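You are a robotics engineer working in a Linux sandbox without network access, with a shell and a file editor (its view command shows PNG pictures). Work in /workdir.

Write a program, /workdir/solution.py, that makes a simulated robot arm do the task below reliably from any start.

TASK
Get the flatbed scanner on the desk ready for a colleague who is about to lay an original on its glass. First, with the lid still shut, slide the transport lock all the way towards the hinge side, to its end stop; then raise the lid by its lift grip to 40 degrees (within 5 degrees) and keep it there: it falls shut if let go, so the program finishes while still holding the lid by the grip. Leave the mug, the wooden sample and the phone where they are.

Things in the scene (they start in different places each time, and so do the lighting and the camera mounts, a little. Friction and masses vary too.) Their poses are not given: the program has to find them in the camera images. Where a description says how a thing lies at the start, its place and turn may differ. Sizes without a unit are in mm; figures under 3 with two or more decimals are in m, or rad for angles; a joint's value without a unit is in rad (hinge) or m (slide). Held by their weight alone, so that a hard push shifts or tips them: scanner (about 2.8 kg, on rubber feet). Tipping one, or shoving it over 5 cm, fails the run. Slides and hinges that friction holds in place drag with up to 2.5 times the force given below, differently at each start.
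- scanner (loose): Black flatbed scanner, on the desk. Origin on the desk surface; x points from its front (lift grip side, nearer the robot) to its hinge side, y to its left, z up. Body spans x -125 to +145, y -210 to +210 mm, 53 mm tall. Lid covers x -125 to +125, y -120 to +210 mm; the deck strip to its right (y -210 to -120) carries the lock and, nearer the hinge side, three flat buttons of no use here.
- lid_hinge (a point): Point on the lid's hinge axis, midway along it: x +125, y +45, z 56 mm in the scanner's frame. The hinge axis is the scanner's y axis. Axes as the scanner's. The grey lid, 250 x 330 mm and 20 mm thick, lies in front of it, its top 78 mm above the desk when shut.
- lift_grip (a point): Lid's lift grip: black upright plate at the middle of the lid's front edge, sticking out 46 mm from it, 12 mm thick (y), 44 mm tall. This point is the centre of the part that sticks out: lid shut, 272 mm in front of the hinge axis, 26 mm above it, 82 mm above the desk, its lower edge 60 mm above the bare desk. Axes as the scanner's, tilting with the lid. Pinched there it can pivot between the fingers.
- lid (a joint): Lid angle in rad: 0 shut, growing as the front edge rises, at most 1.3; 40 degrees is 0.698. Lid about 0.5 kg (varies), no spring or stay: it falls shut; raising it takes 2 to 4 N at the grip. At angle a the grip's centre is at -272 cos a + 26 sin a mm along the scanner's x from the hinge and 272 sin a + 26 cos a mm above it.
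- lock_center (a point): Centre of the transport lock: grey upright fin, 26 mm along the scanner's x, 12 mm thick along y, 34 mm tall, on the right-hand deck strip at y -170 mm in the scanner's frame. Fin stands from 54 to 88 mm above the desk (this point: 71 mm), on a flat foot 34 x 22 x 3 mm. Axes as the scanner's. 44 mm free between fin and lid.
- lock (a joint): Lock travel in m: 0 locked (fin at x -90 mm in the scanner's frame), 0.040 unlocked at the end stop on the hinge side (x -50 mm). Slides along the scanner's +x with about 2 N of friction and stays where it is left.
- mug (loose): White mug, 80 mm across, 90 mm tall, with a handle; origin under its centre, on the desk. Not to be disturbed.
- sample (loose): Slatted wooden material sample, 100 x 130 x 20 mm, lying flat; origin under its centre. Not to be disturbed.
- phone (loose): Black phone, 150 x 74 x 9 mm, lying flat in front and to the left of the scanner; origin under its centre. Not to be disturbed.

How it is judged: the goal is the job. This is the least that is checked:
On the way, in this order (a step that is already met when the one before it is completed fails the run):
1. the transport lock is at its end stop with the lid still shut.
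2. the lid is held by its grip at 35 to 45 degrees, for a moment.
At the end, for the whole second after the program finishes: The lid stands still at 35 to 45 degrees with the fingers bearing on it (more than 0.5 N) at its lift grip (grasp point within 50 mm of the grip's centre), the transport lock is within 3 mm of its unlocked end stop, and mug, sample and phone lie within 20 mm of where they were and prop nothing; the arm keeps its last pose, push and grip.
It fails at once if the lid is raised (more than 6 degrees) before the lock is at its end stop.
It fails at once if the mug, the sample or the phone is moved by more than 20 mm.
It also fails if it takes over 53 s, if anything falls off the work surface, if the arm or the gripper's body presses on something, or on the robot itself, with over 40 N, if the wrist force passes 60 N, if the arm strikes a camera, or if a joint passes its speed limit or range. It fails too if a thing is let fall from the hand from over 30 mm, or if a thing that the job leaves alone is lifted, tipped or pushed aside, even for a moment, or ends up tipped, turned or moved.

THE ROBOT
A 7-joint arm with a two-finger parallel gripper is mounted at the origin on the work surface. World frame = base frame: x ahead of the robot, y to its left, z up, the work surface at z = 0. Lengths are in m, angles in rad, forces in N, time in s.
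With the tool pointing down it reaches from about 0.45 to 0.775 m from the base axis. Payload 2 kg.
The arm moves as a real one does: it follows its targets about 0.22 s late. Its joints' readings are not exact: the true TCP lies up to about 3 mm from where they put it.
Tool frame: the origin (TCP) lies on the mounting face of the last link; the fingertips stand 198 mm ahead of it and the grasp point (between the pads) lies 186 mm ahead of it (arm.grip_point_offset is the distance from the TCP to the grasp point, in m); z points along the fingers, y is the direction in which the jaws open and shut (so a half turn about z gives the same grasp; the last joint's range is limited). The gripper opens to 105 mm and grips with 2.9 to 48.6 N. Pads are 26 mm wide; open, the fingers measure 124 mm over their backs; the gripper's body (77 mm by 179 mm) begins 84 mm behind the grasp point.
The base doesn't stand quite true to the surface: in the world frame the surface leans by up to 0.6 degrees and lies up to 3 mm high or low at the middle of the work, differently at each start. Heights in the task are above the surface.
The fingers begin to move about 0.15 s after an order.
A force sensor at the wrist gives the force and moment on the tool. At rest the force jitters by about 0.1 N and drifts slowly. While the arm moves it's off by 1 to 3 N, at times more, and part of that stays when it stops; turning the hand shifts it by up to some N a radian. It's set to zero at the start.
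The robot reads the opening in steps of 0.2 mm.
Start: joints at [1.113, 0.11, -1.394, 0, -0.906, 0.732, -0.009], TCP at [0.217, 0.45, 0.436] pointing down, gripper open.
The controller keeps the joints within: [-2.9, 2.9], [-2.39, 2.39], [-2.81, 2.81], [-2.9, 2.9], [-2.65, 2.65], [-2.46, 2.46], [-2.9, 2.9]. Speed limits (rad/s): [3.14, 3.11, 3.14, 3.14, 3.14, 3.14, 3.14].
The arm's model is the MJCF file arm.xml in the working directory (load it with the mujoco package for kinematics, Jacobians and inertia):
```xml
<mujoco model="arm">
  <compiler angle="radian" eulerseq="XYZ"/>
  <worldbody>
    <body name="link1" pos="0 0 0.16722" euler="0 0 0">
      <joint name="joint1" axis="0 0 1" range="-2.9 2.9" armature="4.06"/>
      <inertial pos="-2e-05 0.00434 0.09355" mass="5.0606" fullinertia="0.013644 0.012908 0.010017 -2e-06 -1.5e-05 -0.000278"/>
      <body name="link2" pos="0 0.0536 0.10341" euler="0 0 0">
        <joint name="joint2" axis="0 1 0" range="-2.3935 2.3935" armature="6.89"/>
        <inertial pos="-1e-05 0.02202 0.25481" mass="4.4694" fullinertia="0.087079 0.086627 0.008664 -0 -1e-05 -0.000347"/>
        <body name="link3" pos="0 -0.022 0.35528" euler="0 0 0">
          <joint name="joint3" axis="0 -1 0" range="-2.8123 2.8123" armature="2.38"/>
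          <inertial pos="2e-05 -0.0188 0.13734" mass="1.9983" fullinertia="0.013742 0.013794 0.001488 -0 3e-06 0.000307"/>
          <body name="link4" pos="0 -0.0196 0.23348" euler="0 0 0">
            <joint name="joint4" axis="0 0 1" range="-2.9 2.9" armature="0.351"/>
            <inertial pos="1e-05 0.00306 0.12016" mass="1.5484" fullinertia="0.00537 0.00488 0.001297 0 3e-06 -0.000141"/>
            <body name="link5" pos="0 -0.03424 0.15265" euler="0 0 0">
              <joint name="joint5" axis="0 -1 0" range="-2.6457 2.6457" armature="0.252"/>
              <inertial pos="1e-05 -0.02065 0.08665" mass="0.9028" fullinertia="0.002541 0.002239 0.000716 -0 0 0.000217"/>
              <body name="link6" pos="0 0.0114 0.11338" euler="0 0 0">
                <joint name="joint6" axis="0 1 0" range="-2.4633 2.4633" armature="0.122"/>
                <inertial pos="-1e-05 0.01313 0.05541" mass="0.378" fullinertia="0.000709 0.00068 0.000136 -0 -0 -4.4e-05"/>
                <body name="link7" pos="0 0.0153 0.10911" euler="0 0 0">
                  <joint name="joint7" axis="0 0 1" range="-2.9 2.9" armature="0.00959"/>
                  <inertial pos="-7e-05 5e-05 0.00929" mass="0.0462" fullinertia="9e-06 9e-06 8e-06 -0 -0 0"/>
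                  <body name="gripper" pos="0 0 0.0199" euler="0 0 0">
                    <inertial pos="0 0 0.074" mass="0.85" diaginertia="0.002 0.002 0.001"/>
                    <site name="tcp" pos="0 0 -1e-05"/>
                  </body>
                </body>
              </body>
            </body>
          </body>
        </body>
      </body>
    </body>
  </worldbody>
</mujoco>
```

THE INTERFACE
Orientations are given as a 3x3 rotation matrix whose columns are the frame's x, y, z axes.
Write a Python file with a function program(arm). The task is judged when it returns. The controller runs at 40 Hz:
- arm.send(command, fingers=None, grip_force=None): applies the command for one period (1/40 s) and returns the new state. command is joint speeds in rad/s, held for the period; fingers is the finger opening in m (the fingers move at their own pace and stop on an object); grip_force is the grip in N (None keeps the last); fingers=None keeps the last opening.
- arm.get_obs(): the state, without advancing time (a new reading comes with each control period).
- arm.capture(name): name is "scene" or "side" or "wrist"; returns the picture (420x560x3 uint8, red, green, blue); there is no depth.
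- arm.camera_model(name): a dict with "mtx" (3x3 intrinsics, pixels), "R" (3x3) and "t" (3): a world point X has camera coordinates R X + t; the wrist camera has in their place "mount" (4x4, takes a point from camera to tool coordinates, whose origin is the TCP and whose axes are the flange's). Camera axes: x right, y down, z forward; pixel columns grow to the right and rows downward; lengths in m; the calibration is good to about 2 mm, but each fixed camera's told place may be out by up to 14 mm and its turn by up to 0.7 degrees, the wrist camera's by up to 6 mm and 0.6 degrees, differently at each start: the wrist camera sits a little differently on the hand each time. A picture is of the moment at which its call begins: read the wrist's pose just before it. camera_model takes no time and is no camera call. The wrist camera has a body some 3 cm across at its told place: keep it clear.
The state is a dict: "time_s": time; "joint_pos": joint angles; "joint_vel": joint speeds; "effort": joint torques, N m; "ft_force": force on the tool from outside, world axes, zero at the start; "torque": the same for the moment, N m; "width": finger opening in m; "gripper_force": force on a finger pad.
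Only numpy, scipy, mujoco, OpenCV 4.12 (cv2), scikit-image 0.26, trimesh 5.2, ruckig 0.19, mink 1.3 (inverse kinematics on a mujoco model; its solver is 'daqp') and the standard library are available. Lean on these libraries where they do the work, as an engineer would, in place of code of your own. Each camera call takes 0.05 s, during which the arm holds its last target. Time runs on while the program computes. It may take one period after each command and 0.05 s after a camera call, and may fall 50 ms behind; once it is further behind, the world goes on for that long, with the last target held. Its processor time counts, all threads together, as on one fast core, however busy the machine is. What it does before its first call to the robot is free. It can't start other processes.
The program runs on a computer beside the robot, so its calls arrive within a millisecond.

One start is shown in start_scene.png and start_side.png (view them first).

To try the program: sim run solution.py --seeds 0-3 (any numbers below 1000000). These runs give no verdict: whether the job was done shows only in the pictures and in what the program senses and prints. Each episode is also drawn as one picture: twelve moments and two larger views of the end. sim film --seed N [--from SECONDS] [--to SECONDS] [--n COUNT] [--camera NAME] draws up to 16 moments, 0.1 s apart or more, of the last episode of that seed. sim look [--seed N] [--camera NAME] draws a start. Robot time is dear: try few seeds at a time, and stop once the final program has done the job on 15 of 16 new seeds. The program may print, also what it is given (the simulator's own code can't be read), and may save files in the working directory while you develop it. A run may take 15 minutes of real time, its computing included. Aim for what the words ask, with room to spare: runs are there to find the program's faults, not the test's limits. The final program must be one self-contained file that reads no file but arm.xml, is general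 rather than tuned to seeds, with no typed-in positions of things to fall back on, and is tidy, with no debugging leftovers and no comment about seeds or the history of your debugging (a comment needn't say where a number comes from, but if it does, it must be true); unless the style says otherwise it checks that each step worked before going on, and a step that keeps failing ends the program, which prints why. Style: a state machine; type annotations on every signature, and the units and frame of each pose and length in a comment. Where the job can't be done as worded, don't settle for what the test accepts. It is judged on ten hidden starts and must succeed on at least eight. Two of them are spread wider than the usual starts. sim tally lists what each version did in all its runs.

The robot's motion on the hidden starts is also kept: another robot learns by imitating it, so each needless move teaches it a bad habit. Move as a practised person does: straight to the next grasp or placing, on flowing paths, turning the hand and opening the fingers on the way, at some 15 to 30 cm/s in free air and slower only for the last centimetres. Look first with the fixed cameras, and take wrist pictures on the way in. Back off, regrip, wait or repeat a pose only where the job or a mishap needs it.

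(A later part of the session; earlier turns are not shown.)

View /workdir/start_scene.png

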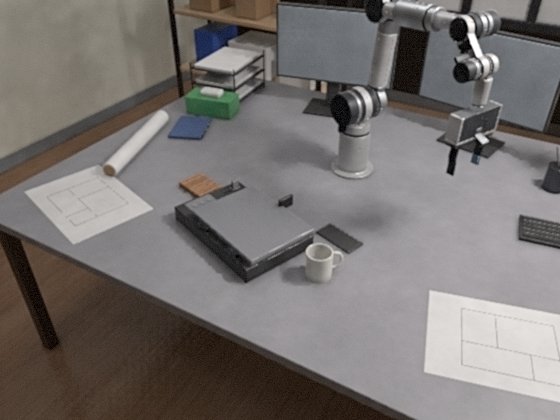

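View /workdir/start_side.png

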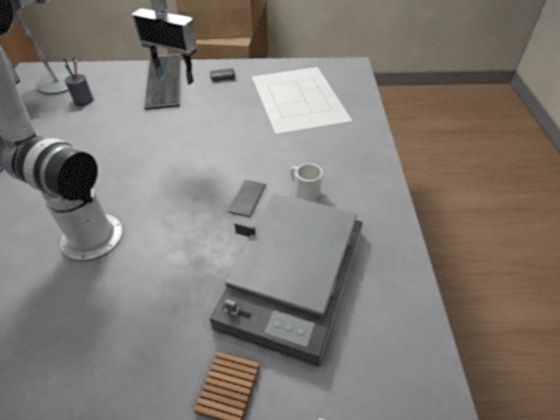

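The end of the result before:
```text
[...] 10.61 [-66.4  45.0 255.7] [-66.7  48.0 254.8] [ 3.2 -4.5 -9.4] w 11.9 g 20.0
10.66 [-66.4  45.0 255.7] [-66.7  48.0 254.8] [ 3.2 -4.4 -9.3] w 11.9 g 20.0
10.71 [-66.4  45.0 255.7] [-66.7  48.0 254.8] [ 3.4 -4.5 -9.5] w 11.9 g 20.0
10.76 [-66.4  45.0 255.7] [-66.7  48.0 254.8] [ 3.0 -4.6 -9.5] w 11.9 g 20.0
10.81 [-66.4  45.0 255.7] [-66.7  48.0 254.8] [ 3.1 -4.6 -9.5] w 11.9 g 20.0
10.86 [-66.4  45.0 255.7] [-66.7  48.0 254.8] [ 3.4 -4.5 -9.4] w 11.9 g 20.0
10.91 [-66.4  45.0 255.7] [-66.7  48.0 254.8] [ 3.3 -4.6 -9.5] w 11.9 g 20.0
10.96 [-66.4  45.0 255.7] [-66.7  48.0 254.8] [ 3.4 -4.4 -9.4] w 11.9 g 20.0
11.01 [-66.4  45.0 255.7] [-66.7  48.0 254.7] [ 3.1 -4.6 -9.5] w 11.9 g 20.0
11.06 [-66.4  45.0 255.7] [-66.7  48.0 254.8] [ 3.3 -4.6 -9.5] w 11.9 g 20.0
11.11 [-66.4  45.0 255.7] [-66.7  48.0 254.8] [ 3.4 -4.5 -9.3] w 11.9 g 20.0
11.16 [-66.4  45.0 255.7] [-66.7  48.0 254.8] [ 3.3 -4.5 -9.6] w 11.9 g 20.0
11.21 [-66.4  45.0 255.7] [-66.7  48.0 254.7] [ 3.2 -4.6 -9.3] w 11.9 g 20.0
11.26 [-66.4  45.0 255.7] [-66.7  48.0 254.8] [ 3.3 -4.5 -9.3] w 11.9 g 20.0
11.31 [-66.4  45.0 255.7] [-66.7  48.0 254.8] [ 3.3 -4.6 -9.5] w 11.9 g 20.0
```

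View /workdir/pics/film_24_1.png

```bash
cd /workdir; cat > dev/pics.py <<'E'
import pickle,glob,sys,numpy as np,cv2
L=pickle.load(open(sorted(glob.glob('data/r*.pkl'))[int(sys.argv[1])],'rb'))
ims=[p[3][:,:,::-1] for p in L['pics'][3:]]
while len(ims)%3: ims.append(ims[0]*0)
cv2.imwrite('pics/z.png',np.vstack([np.hstack(ims[i:i+3]) for i in range(0,len(ims),3)]))
E
python dev/pics.py -1
```

View /workdir/pics/z.png

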